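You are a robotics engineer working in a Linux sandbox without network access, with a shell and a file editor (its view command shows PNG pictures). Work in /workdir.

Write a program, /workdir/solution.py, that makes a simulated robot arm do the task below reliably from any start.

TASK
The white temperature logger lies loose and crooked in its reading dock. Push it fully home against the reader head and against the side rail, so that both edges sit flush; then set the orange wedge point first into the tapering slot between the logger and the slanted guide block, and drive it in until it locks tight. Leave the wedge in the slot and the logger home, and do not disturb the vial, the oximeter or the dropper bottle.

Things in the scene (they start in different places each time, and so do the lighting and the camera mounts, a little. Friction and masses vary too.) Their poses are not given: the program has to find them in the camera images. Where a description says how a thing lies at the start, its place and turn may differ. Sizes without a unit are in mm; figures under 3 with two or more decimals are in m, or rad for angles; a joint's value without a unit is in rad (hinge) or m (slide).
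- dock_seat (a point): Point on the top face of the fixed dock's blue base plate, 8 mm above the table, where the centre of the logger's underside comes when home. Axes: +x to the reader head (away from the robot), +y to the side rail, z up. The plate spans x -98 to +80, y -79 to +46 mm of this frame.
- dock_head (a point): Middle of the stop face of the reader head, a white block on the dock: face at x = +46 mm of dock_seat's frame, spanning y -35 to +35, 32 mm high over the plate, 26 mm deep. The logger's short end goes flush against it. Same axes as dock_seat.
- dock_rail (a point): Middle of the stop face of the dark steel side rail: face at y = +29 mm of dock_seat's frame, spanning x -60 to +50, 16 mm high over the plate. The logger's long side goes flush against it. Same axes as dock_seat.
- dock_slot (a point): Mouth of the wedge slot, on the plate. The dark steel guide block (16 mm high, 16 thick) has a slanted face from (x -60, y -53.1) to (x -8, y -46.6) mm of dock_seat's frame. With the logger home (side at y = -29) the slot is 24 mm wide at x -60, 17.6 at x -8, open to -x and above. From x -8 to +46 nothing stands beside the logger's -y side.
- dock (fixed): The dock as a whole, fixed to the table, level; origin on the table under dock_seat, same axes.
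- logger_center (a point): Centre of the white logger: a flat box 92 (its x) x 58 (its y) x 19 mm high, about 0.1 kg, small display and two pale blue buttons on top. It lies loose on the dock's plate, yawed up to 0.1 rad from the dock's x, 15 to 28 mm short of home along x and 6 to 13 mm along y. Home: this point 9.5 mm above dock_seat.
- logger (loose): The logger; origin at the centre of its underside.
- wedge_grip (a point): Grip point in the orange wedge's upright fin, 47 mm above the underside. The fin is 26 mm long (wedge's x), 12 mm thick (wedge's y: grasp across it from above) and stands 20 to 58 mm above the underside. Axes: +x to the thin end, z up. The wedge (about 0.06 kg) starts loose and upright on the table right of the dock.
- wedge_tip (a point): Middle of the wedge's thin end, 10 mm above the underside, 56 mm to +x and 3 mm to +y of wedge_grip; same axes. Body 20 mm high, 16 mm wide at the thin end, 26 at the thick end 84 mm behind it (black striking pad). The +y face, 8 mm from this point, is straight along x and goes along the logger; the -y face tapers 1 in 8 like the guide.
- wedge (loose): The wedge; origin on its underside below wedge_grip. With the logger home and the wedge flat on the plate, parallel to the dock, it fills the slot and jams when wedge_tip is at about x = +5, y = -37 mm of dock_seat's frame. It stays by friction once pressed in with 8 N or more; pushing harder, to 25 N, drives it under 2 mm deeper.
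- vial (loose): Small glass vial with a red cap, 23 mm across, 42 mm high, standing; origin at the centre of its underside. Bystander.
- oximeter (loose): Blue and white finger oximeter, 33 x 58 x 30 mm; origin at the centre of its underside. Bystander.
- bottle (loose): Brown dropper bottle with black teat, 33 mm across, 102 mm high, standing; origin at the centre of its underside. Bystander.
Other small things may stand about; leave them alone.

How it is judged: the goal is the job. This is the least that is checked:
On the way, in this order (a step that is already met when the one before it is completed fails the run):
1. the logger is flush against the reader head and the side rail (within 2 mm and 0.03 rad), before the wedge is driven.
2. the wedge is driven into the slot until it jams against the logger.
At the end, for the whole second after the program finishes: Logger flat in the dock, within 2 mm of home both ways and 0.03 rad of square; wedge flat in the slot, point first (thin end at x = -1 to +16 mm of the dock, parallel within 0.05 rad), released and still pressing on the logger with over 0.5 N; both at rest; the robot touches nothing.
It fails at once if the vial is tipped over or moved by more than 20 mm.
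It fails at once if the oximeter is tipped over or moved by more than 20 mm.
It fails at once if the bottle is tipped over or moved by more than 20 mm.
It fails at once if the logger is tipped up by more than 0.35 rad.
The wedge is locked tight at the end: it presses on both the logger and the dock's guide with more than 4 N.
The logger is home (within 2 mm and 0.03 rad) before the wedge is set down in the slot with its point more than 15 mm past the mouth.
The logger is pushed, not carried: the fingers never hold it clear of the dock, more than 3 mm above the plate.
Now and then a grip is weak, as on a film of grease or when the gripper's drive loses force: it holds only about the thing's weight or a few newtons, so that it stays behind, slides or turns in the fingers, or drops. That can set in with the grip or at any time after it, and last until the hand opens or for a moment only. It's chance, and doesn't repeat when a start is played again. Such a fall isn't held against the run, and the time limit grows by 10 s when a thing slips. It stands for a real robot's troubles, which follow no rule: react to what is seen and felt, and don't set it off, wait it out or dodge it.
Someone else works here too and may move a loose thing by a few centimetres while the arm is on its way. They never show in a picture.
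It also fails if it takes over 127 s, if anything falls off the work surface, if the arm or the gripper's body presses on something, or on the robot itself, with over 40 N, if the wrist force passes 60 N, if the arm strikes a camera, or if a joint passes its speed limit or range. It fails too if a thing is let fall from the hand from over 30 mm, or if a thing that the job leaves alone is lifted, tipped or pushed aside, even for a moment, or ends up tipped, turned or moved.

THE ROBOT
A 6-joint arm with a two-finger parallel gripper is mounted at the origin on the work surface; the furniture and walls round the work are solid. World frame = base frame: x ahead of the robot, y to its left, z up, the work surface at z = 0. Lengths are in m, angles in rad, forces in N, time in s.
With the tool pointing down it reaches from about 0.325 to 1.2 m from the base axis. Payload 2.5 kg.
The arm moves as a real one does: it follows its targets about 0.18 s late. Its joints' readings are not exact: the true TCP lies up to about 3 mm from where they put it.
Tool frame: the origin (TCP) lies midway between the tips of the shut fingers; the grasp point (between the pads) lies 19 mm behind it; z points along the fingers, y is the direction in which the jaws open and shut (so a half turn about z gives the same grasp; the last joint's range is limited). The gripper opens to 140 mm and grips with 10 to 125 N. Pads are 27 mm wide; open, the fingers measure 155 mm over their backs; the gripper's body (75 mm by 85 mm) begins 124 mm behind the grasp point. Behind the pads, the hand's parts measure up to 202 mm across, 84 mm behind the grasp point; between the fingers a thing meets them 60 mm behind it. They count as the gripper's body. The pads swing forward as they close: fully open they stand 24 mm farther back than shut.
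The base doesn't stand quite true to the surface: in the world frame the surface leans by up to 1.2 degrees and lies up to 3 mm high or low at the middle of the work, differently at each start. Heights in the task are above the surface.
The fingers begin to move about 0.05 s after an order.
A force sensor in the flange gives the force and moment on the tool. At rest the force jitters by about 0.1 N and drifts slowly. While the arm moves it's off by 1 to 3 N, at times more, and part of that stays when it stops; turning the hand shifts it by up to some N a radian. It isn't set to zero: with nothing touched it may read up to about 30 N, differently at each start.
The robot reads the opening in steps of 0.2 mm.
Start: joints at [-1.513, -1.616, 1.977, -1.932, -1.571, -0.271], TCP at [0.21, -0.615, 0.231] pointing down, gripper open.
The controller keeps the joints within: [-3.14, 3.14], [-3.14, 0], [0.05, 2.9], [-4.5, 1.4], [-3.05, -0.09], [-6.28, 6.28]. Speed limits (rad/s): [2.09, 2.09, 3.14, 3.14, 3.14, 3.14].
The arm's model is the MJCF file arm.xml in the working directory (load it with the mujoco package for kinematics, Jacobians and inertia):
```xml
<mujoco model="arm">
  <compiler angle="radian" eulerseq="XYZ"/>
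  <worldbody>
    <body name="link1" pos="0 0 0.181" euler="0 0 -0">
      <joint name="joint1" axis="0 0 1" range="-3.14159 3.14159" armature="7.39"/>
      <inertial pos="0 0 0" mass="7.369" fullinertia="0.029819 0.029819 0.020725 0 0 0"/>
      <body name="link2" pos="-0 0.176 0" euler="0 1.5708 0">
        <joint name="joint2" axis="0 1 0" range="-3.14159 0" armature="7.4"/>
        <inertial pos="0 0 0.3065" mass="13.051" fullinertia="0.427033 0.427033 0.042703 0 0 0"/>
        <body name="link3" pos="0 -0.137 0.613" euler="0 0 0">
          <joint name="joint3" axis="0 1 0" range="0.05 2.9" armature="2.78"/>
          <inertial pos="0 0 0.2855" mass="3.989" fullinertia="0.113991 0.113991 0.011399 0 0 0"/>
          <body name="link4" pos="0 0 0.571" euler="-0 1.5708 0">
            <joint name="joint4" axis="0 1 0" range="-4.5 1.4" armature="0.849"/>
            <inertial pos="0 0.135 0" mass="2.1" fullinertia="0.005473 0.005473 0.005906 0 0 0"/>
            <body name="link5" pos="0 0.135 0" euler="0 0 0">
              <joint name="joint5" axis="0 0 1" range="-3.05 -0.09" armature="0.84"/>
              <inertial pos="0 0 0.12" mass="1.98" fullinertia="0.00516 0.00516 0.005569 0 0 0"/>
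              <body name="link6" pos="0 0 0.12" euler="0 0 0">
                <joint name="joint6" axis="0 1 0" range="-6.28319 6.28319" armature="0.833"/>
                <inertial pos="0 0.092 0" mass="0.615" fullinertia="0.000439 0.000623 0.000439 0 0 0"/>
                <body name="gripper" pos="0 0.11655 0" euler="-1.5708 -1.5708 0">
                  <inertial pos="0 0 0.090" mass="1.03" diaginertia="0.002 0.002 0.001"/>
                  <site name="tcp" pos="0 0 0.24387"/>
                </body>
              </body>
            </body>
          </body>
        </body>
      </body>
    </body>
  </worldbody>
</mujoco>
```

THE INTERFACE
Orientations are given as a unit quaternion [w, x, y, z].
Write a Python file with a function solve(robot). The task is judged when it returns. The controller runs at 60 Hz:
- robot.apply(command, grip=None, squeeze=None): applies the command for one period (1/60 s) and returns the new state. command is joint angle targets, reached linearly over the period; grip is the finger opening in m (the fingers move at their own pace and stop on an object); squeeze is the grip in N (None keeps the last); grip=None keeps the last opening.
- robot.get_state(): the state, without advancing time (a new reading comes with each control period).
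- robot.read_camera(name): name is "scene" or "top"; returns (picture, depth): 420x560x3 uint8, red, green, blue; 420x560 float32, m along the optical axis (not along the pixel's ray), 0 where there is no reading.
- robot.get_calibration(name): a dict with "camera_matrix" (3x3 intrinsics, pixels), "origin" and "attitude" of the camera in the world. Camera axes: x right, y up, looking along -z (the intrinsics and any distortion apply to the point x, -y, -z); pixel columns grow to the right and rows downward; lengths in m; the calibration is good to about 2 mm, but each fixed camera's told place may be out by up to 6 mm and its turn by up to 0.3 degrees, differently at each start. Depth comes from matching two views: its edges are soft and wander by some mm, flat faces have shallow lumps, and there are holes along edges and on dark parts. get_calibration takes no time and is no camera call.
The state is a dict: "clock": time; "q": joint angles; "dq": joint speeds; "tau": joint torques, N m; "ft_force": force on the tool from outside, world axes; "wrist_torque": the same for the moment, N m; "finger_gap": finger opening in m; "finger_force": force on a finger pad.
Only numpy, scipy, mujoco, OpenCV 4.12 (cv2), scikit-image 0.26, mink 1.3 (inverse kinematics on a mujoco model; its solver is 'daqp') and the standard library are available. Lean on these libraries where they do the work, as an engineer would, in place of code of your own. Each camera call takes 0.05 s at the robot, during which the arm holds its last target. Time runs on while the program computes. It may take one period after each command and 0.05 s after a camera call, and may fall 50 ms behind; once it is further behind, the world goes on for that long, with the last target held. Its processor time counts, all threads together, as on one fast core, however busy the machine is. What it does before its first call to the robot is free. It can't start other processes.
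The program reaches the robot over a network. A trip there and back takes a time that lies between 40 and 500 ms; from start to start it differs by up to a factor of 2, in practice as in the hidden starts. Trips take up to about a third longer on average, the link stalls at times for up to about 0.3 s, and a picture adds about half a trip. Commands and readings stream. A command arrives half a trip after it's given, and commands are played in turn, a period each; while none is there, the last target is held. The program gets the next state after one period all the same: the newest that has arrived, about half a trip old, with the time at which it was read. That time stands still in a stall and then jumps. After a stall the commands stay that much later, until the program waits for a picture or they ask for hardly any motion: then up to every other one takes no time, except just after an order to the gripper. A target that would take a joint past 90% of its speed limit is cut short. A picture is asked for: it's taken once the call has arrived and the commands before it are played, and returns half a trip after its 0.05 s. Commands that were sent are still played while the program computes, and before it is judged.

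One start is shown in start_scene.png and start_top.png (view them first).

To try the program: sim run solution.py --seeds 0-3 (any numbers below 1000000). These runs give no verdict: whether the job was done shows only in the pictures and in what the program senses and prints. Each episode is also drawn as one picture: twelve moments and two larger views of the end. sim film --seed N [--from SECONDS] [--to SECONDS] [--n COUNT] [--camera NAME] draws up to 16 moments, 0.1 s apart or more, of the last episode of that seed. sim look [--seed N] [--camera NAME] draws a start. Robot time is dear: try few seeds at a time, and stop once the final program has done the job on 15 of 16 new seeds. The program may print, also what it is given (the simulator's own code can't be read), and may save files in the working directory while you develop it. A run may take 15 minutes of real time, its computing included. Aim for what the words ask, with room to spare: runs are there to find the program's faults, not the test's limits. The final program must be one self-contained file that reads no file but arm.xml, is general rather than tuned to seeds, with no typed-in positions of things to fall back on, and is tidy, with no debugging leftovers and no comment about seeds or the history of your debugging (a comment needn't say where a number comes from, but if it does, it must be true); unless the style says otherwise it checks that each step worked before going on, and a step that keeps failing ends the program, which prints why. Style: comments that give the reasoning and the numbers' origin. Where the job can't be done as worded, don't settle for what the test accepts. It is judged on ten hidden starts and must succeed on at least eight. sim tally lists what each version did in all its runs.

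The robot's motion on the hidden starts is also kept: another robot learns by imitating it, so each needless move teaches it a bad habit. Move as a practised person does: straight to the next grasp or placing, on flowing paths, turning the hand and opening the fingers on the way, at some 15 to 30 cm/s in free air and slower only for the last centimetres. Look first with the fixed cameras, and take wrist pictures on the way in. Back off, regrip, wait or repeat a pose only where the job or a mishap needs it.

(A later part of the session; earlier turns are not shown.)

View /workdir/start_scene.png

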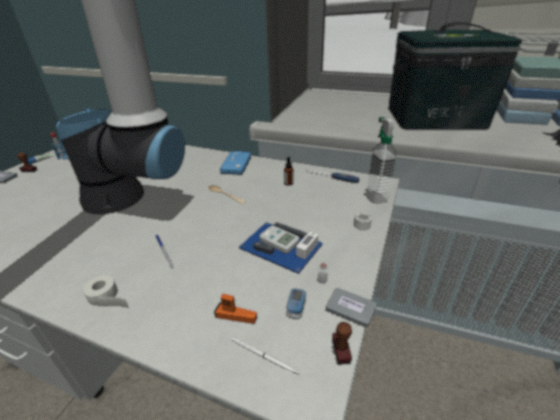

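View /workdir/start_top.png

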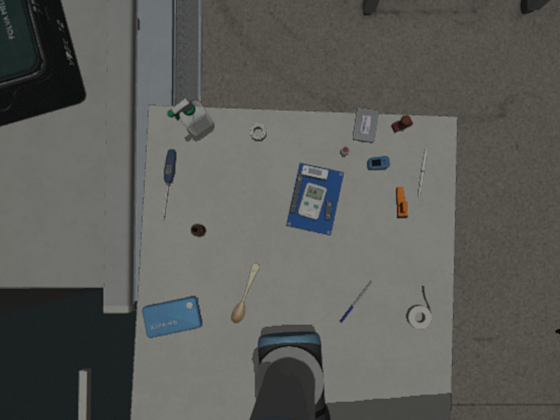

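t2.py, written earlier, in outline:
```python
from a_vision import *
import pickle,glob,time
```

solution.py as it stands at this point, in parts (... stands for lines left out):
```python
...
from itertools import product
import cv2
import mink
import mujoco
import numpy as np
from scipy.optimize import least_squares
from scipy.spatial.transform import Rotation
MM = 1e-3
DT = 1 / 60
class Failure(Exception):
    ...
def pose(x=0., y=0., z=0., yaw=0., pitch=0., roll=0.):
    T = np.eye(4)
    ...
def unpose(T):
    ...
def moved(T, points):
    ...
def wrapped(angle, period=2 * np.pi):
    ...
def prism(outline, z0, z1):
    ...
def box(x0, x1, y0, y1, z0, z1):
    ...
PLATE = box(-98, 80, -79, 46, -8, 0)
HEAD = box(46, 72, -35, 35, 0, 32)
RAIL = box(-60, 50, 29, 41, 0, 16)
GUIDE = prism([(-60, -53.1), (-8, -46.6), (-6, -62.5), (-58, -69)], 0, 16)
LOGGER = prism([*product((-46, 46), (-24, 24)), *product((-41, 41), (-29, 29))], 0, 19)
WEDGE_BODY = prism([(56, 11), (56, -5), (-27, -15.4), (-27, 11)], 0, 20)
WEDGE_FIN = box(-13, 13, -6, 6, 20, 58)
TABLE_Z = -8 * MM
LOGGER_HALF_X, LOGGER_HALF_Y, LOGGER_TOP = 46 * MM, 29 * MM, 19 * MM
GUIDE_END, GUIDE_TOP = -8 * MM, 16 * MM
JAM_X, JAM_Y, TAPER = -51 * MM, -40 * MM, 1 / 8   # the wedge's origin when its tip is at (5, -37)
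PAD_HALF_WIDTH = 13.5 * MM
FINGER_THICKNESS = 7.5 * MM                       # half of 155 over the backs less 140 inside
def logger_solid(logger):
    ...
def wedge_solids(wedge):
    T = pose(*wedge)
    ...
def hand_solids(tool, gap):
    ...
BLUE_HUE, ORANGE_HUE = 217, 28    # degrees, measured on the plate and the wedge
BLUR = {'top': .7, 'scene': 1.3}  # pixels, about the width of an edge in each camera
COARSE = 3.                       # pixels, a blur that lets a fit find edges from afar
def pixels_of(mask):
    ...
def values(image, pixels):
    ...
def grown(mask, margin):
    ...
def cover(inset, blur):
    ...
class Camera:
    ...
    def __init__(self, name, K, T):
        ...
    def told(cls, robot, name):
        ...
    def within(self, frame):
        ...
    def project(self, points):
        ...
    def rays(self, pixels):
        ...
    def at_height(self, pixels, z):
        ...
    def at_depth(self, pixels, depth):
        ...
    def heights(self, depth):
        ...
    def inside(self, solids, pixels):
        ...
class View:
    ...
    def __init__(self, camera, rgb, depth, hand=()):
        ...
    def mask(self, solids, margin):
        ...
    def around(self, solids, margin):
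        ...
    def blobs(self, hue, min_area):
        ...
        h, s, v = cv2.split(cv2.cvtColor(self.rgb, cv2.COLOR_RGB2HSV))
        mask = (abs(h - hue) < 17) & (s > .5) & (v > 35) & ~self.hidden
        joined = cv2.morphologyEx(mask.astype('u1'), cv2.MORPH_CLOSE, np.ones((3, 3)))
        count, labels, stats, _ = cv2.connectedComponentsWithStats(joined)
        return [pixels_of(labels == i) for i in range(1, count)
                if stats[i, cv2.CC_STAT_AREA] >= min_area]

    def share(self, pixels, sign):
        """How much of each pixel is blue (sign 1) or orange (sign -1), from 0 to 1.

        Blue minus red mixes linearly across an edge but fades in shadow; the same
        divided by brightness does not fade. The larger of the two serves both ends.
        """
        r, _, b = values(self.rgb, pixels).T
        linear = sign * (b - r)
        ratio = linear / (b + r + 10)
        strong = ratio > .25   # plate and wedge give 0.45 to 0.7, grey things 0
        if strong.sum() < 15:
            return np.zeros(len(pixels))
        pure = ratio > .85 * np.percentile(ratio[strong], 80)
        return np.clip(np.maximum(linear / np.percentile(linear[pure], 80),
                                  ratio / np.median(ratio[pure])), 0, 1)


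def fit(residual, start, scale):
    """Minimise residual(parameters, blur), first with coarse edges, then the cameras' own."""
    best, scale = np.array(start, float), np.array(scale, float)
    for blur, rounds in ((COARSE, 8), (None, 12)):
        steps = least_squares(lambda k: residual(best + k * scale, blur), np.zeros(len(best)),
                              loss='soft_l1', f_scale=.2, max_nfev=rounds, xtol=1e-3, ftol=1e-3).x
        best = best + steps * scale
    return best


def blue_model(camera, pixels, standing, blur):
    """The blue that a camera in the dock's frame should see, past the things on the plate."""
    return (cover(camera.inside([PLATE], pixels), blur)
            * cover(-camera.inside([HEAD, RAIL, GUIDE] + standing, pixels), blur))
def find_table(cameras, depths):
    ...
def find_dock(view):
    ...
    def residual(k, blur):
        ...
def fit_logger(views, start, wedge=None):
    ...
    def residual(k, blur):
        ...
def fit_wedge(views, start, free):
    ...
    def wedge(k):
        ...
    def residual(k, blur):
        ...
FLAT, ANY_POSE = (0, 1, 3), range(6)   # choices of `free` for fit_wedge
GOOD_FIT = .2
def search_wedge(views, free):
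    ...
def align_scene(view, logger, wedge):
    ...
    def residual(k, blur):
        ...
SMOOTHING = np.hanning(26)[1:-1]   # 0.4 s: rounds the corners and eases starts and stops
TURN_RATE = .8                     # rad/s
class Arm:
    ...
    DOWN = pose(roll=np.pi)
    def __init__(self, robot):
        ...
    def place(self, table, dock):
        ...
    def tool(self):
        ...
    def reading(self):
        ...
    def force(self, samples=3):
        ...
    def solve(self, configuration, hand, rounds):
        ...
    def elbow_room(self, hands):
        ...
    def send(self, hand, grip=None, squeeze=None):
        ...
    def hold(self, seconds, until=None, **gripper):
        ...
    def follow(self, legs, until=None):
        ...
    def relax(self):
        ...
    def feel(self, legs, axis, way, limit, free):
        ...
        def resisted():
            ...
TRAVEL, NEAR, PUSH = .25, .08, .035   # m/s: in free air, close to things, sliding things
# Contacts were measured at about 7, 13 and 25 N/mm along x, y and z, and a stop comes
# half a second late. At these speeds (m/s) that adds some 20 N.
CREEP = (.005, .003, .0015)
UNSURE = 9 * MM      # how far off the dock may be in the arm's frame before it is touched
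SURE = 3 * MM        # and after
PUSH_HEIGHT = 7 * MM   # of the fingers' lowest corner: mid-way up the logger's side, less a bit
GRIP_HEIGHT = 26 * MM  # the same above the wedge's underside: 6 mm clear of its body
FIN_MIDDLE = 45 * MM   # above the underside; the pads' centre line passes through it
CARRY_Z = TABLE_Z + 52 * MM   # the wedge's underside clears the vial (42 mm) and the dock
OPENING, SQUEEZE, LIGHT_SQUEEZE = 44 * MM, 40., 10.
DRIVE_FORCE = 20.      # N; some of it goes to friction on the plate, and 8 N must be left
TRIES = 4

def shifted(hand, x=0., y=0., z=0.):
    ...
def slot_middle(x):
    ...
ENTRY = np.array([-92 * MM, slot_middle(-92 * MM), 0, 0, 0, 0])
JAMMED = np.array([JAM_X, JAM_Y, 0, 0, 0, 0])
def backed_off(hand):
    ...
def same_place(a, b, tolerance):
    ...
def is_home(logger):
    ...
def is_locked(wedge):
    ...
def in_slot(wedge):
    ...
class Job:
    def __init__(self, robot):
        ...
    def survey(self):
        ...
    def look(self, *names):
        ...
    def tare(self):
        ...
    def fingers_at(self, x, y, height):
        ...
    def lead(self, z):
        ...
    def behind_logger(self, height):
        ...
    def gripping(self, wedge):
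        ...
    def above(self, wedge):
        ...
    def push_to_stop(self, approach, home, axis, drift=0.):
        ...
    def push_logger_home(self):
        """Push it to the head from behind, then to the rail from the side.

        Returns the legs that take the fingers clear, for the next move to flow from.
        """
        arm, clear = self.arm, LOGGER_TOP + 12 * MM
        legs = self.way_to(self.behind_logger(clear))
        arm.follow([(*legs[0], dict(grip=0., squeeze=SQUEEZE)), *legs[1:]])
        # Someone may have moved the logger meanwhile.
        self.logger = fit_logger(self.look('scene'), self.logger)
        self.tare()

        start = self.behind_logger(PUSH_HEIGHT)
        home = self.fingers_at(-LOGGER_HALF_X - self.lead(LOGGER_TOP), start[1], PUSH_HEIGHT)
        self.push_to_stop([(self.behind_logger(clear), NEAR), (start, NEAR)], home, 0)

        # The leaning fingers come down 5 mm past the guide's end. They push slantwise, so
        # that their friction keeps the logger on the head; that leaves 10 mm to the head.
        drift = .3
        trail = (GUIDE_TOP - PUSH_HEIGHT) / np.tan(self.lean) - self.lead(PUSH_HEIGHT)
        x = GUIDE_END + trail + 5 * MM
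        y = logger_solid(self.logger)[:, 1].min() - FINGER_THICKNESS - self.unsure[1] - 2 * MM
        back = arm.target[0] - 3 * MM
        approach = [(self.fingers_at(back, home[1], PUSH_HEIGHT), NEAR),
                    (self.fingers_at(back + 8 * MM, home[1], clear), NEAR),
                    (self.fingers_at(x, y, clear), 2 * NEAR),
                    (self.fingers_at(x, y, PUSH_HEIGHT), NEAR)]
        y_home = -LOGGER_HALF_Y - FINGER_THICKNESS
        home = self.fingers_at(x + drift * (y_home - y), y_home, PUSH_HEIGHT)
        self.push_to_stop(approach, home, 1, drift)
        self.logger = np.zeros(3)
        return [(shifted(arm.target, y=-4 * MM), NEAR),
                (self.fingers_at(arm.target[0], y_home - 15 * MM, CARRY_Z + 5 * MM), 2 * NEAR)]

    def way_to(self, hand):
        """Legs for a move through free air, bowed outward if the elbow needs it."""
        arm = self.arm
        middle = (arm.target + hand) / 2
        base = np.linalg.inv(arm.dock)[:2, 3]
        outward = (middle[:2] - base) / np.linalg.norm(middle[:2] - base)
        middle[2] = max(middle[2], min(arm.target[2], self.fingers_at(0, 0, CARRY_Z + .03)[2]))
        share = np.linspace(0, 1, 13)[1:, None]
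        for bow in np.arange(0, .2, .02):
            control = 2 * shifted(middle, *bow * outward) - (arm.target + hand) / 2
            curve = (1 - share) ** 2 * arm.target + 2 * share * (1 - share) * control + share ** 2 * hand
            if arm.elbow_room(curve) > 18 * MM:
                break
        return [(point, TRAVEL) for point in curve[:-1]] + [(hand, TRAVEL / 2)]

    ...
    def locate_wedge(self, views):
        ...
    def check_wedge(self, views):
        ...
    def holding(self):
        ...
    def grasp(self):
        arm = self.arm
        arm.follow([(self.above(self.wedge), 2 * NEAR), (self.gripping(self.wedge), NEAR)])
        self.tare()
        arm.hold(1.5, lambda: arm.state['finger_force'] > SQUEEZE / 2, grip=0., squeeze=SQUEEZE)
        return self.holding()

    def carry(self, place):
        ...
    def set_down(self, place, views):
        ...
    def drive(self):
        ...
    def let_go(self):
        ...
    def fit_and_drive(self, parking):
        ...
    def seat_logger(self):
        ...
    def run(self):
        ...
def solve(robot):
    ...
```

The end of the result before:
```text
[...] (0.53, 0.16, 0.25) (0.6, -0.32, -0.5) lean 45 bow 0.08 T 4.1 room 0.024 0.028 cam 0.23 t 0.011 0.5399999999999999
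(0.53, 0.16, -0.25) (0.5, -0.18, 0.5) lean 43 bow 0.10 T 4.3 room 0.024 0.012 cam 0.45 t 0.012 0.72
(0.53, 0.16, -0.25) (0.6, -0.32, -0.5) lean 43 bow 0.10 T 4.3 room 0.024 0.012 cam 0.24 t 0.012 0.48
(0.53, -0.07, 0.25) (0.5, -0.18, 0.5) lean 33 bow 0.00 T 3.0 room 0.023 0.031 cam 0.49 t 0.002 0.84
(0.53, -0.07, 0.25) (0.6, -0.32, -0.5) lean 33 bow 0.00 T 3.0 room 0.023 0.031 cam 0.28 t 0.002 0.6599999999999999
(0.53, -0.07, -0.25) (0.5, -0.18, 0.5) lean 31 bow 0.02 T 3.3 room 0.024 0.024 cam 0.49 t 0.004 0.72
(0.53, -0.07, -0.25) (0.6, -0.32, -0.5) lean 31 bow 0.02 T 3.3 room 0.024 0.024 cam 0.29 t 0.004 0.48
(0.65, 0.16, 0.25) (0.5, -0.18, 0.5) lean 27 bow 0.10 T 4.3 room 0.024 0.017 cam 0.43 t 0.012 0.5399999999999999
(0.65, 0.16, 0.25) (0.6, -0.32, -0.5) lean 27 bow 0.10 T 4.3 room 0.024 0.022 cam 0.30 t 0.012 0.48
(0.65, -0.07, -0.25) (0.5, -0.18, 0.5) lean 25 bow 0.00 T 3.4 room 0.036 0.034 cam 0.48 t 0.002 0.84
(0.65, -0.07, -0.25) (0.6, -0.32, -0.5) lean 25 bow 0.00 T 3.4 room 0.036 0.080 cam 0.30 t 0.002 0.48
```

```bash
cd /workdir; cat > e2.py <<'E'
exec(open('ed.py').read())
between("            worst = [","                break\n\n    def look",'''            carrying = np.linspace(self.above(self.wedge), self.above(ENTRY), 5)
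            if self.arm.elbow_room([*carrying, self.behind_logger(CLEAR)]) > 25 * MM:
''')
rep("arm, clear = self.arm, LOGGER_TOP + 12 * MM","arm = self.arm")
s=s.replace("behind_logger(clear)","behind_logger(CLEAR)").replace(", clear)",", CLEAR)")
rep("GRIP_HEIGHT = 26","CLEAR = LOGGER_TOP + 12 * MM   # the same when passing over the logger\nGRIP_HEIGHT = 26")
open('solution.py','w').write(s)
E
python e2.py; cat solution.py trace.py.in > dev.py; sim run dev.py --seeds 1-2
```

```text
seed 1: ran (40.42 s, 0.09 s of it while the program computed)
  peaks (forces smoothed over 0.04 s; joint_speed as a share of its limit): {'wrist_N': 33.51, 'joint_speed': 0.24}
  printed:
    0.0 search_wedge [-148.2 -407.6   -8.  -217.4    0.     0. ] 0.004
    0.0 align_scene [  4.6 -12.6   4.    1.6]
    0.0 survey dock [620.4 129.8   6.7 222.9  15.2   5.1] lean 29 logger [-24.3 -10.5 -21.3] pk [0. 0. 0.]
    5.0 fit_logger [-24.1 -11.4 -53.2]
    9.0 push_to_stop shift [-1.3  0. ] pk [-6.2 -1.4  1.6]
    13.6 push_to_stop shift [-0.  -2.8] pk [-16.6  -6.2   6.5]
    15.9 fit_logger [-0.2 -0.6 -0.6]
    15.9 fit_wedge [-147.6 -407.4   -8.  -225.6    0.     0. ] 0.024
    18.0 grasp True at [ 0.1 -0.   0.2] gap 10.2 F [0.4 1.1 4.2] pk [ 1.4  2.2 11.6]
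    20.6 carry True at [ -9.5 -63.5  -0. ] gap 10.2 F [-0.7  1.1 -0.9] pk [-2.4  2.3  4.8]
    20.8 fit_logger [  0.2  -2.5 -33.6]
    20.8 fit_wedge [-93.4 -42.6  38.6   0.  -12.5   0. ] 0.000
    28.7 set_down False at [ 1.9  0.  -0.6] gap 10.2 F [-0.2  0.5  1.4] pk [-0.9  1.1  1.9]
    30.1 let_go None at [10.4  0.  14.8] gap 44.0 F [-0.5  1.1  0.4] pk [-0.8  1.1  2.3]
    30.2 fit_wedge [-90.2 -43.4  -3.5   5.3 -15.6 -53.1] 0.000
    30.2 fit_wedge [-89.9 -43.2   0.    5.1   0.    0. ] 0.002
    30.2 fit_logger [ -0.2  -5.4 141.9]
    32.7 grasp True at [0.1 0.  0.2] gap 10.2 F [-0.3  0.6  5.2] pk [-1.9  1.3 15.4]
    36.5 drive True at [ 2.8 -0.3  0.3] gap 10.2 F [-20.2  -0.1  15.1] pk [-21.5  -2.2  15.8]
    38.0 let_go None at [12.2 -0.2 17.3] gap 44.0 F [ 0.1  0.9 -0.5] pk [-27.   -1.5  20.7]
    38.1 fit_wedge [ -49.3  -41.9   -2.4    6.4   -8.6 -103.4] 0.000
    38.1 fit_wedge [-49.  -41.    0.   -4.5   0.    0. ] 0.002
    38.1 fit_logger [ -0.1  -1.4 -55.4]
    Done: the logger is home and the wedge is locked.
    end 38.1
seed 2: ran (44.03 s, 0.08 s of it while the program computed)
  peaks (forces smoothed over 0.04 s; joint_speed as a share of its limit): {'wrist_N': 34.48, 'joint_speed': 0.23}; upsets: ['wedge was moved 19 mm at 3.5 s']
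  printed:
    0.0 search_wedge [  28.8 -246.3   -8.  -131.     0.     0. ] 0.000
    0.0 align_scene [-12.4   7.3  -6.8  -8.2]
    0.0 survey dock [ 552.7   68.6    8.8 -205.    -2.    18. ] lean 33 logger [-20.6  -8.1 -93.3] pk [0. 0. 0.]
    5.0 fit_logger [-20.7  -9.8 -54.7]
    9.1 push_to_stop shift [-1.1  0. ] pk [-5.9 -1.5 -1.3]
    12.2 push_to_stop shift [-0.  -7.1] pk [-15.4  -6.3   5.2]
    13.8 fit_logger [-2.  -1.   1.2]
    16.2 fit_logger [-1.  -2.6 35. ]
    19.2 push_to_stop shift [ 1.9 -0. ] pk [-5.7  1.2  1.4]
    22.4 push_to_stop shift [-0. -0.] pk [-16.7  -5.6   6.5]
    24.1 fit_logger [-0.6 -1.   0.9]
    24.1 fit_wedge [  47.8 -251.5   -8.  -109.9    0.     0. ] 0.000
    24.7 fit_wedge [  47.7 -251.6  -10.2 -139.3  -47.2   26.4] 0.000
    24.7 fit_wedge [  47.3 -252.3   -8.  -136.5    0.     0. ] 0.000
    25.9 fit_wedge [  47.5 -251.7  -10.2 -130.3  -27.5   19.2] 0.000
    25.9 fit_wedge [  47.6 -252.1   -8.  -137.2    0.     0. ] 0.002
    28.7 grasp True at [ 0.1 -0.   0.1] gap 10.2 F [1.1 0.5 2.9] pk [1.6 1.9 8.2]
    30.6 carry True at [ 59.8 -88.7   0. ] gap 10.2 F [-0.9 -0.5 -1.2] pk [ 1.5 -2.7  3.5]
    30.9 fit_logger [ 0.2 -1.9 19.7]
    30.9 fit_wedge [-96.7 -42.6  41.9   0.   -8.6   0. ] 0.000
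    36.5 set_down True at [ 5.   0.  -0.3] gap 10.2 F [-0.9  0.1  4.3] pk [-1.2  0.9  5.3]
    39.8 drive True at [ 3.8 -0.2 -0.1] gap 10.2 F [-20.6  -0.4  13.7] pk [-21.2  -1.8  19.9]
    41.3 let_go None at [ 8.3 -0.2  7. ] gap 44.0 F [-0.6 -0.4  0.7] pk [-28.8  -1.3  21.8]
    41.5 fit_wedge [ -49.9  -41.5    1.1    5.     0.8 -114. ] 0.003
    41.5 fit_wedge [-49.1 -40.2   0.    1.3   0.    0. ] 0.008
    41.5 fit_logger [ -1.1  -0.  -17.3]
    Done: the logger is home and the wedge is locked.
    end 41.5
seed 1 drawn, picture: /workdir/pics/film_15_1.png
seed 2 drawn, picture: /workdir/pics/film_15_2.png
2 run
```

```bash
cd /workdir; cat > e3.py <<'E'
exec(open('ed.py').read())
between("    def share(","def fit(",'''    def share(self, pixels, sign):
        """How much of each pixel is blue (sign 1) or orange (sign -1), from 0 to 1.

        Blue minus red mixes linearly across an edge. Its levels on either side are taken
        from the pure pixels nearby, so shadows and backgrounds do not shift the edge.
        """
        if not len(pixels):
            return np.zeros(0)
        low, high = np.maximum(pixels.min(0) - 6, 0), pixels.max(0) + 7
        r, _, b = cv2.split(self.rgb[low[1]:high[1], low[0]:high[0]]**GAM*255**(1-GAM))
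        tint = sign * (b - r)
        coloured = tint > TH * (b + r + 10)   # plate and wedge give 0.45 to 0.7, grey things 0
        edge = round(1.5 * self.blur)

        def level(pure):
            weight = pure.astype('f8') + 1e-12
            return cv2.GaussianBlur(tint * weight, (25, 25), 1.5) / cv2.GaussianBlur(weight, (25, 25), 1.5)

        inner, outer = level(~grown(~coloured, 1)), level(~grown(coloured, edge))
        share = np.clip((tint - outer) / np.maximum(inner - outer, 15), 0, 1)
        share[~grown(~coloured, edge)] = 1
        share[~grown(coloured, edge + 1)] = 0
        return values(share, pixels - low)


''')
s+="\nGAM=1;TH=.25\n"
open('sol2.py','w').write(s)
E
python e3.py; cat > t9.py <<'E'
import pickle,glob,numpy as np,solution,sol2,cv2
from t2 import draw
np.set_printoptions(precision=1,suppress=True,linewidth=220)
T=[]
for f in sorted(glob.glob('data/r*.pkl')):
  d=pickle.load(open(f,'rb'));print(f,[s[0] for s in d['shots']])
  for M,gam in((solution,0),(sol2,1),(sol2,2.2)):
    M.GAM=gam;M.TH=.25 if gam<2 else .4
    class R:
        def get_state(s):return dict(q=np.array([-1.513, -1.616, 1.977, -1.932, -1.571, -0.271]),ft_force=np.zeros(3))
        def get_calibration(s,n):return d['cal'][n]
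        def read_camera(s,n):return d['shots'][n=='scene'][1]
    J=M.Job(R())
    def V(i):
        n,fr,tg,g=d['shots'][i];v=M.View(J.cameras[n],*fr,M.hand_solids(M.pose(*tg)@M.Arm.DOWN,g));v.im=fr[0];return v
    ih=[i for i,s in enumerate(d['shots']) if .006<s[3]<.014][0]
    v=V(ih);w,_=M.fit_wedge([v],M.shifted(M.ENTRY,z=M.CARRY_Z),(0,2,4));l=M.fit_logger([v],np.zeros(3),w)
    vs=[V(-2),V(-1)];w2,_=M.fit_wedge(vs,M.JAMMED,M.ANY_POSE);l2=M.fit_logger(vs,np.zeros(3),w2)
    print(gam,'start',J.logger*1e3,M.fit_logger([V(2)],J.logger)*1e3,'hand',w*1e3,l*1e3,'end',w2*1e3,l2*1e3)
    T.append(draw(v.camera,v.im,M.wedge_solids(w)+[M.PLATE,M.logger_solid(l),M.GUIDE],[-.03,-.03,.01]))
  L=d['log'];a=J.arm;a.dock=d['dock']
  i=np.argmax(np.linalg.norm(np.diff(L[:400,1:4],axis=0),axis=1)<1e-9*(np.arange(399)>100))
  for k in range(i-24,i+30,3):
    a.state={'q':L[k,7:13]};print('%.2f'%L[k,0],L[k,1:4]*1e3,a.reading()[:3]*1e3)
cv2.imwrite('v.png',np.vstack([np.hstack(T[:3]),np.hstack(T[3:6])]))
E
python t9.py
```

View /workdir/v.png

```text
data/r552_61.pkl ['top', 'scene', 'scene', 'top', 'scene', 'top', 'scene', 'top', 'scene', 'scene', 'top', 'scene']
0 start [-20.6  -8.1 -93.3] [-20.7  -9.8 -54.7] hand [-96.7 -42.6  41.9   0.   -8.6   0. ] [ 0.2 -1.8 18.2] end [ -49.9  -41.5    1.1    5.     0.8 -114. ] [ -1.1   0.1 -20.3]
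1 start [ -20.6   -8.4 -101.6] [-19.   -9.5 -76.8] hand [-95.6 -42.6  41.8   0.   14.1   0. ] [ 0.8 -3.2 12.8] end [-49.8 -40.3   0.1  -5.7   2.5 -66.6] [ -1.1  -0.8 -28.5]
2.2 start [ -20.3   -9.1 -102.7] [ -17.2   -9.9 -101.7] hand [-95.7 -42.6  40.    0.  -21.4   0. ] [ 3.3 -5.7 18.4] end [-49.4 -38.5   0.9  -3.1  16.4  61.3] [ -0.4  -1.3 -55.1]
4.39 [-96.8 -32.7  44.2] [ -87.7 -123.    67.9]
4.44 [-97.5 -26.8  42.8] [ -88.5 -111.3   65. ]
4.57 [-98.2 -21.1  41.5] [-90.8 -84.5  58.4]
4.60 [-98.8 -16.1  40.3] [-91.4 -78.3  56.9]
4.65 [-99.2 -12.3  39.3] [-92.3 -69.8  54.9]
4.70 [-99.5  -9.8  38.8] [-93.1 -62.2  53. ]
4.75 [-99.7  -8.6  38.5] [-93.9 -55.3  51.4]
4.82 [-99.7  -8.2  38.4] [-94.9 -46.8  49.3]
4.87 [-99.7  -8.1  38.4] [-95.7 -40.6  47.8]
4.92 [-99.7  -8.1  38.4] [-96.4 -34.5  46.4]
4.97 [-99.7  -8.1  38.4] [-97.1 -28.6  45. ]
5.55 [-99.7  -8.1  38.4] [-100.6   -1.1   38.4]
5.60 [-99.7  -8.1  38.4] [-100.6   -1.1   38.4]
5.65 [-99.7  -8.2  38.3] [-100.6   -1.    38.4]
5.69 [-99.6  -8.4  38.1] [-100.6   -1.    38.4]
5.74 [-99.5  -8.8  37.2] [-100.6   -1.    38.4]
5.78 [-99.3  -9.2  35.5] [-100.6   -1.    38.4]
5.83 [-99.2  -9.5  32.9] [-100.6   -1.    38.4]
data/r620_127.pkl ['top', 'scene', 'scene', 'top', 'scene', 'top', 'scene', 'top', 'scene']
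0 start [-24.3 -10.5 -21.3] [-24.1 -11.4 -53.2] hand [-93.4 -42.6  38.6   0.  -12.5   0. ] [ 0.3 -3.8 44.1] end [ -49.3  -41.9   -2.4    6.4   -8.6 -103.4] [ -0.1  -1.3 -56.3]
1 start [-24.4 -10.3 -21.7] [-23.7 -10.9 -45.7] hand [-93.9 -42.6  38.3   0.   -0.2   0. ] [ 0.6 -3.2 48.1] end [-49.4 -40.9  -3.2  -8.9 -26.7 -47.9] [  0.1  -0.  -51.7]
2.2 start [-24.5  -9.7 -24.3] [-23.1  -9.6 -35. ] hand [-93.9 -42.6  38.5   0.  -13.    0. ] [ 1.2 -2.1 51.8] end [-48.7 -40.2  -2.2  -8.8 -32.7 -30.5] [  0.7   1.1 -36.3]
4.50 [-110.8  -34.    42.9] [-136.4  -95.5   58. ]
4.54 [-108.5  -28.4   41.7] [-133.   -87.8   56.2]
4.59 [-106.3  -22.9   40.4] [-129.3  -79.4   54.2]
4.65 [-104.4  -18.2   39.3] [-125.5  -70.5   52.1]
4.69 [-102.9  -14.5   38.5] [-123.1  -64.8   50.8]
4.74 [-101.9  -12.1   37.9] [-120.5  -58.4   49.3]
4.81 [-101.4  -10.9   37.6] [-117.2  -50.3   47.4]
4.85 [-101.3  -10.6   37.6] [-115.2  -45.5   46.3]
4.90 [-101.3  -10.5   37.5] [-112.8  -39.7   44.9]
4.94 [-101.3  -10.5   37.5] [-110.9  -35.    43.8]
5.00 [-101.3  -10.5   37.5] [-108.3  -28.5   42.3]
5.49 [-101.3  -10.5   37.5] [-100.1   -7.8   37.6]
5.54 [-101.3  -10.5   37.5] [-100.    -7.8   37.6]
5.61 [-101.3  -10.6   37.5] [-100.    -7.7   37.6]
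5.65 [-101.4  -10.7   37. ] [-100.    -7.7   37.5]
5.70 [-101.5  -10.9   36. ] [-100.    -7.7   37.5]
5.75 [-101.6  -11.1   34. ] [-100.    -7.7   37.5]
5.80 [-101.7  -11.3   31. ] [-100.    -7.7   37.5]
```

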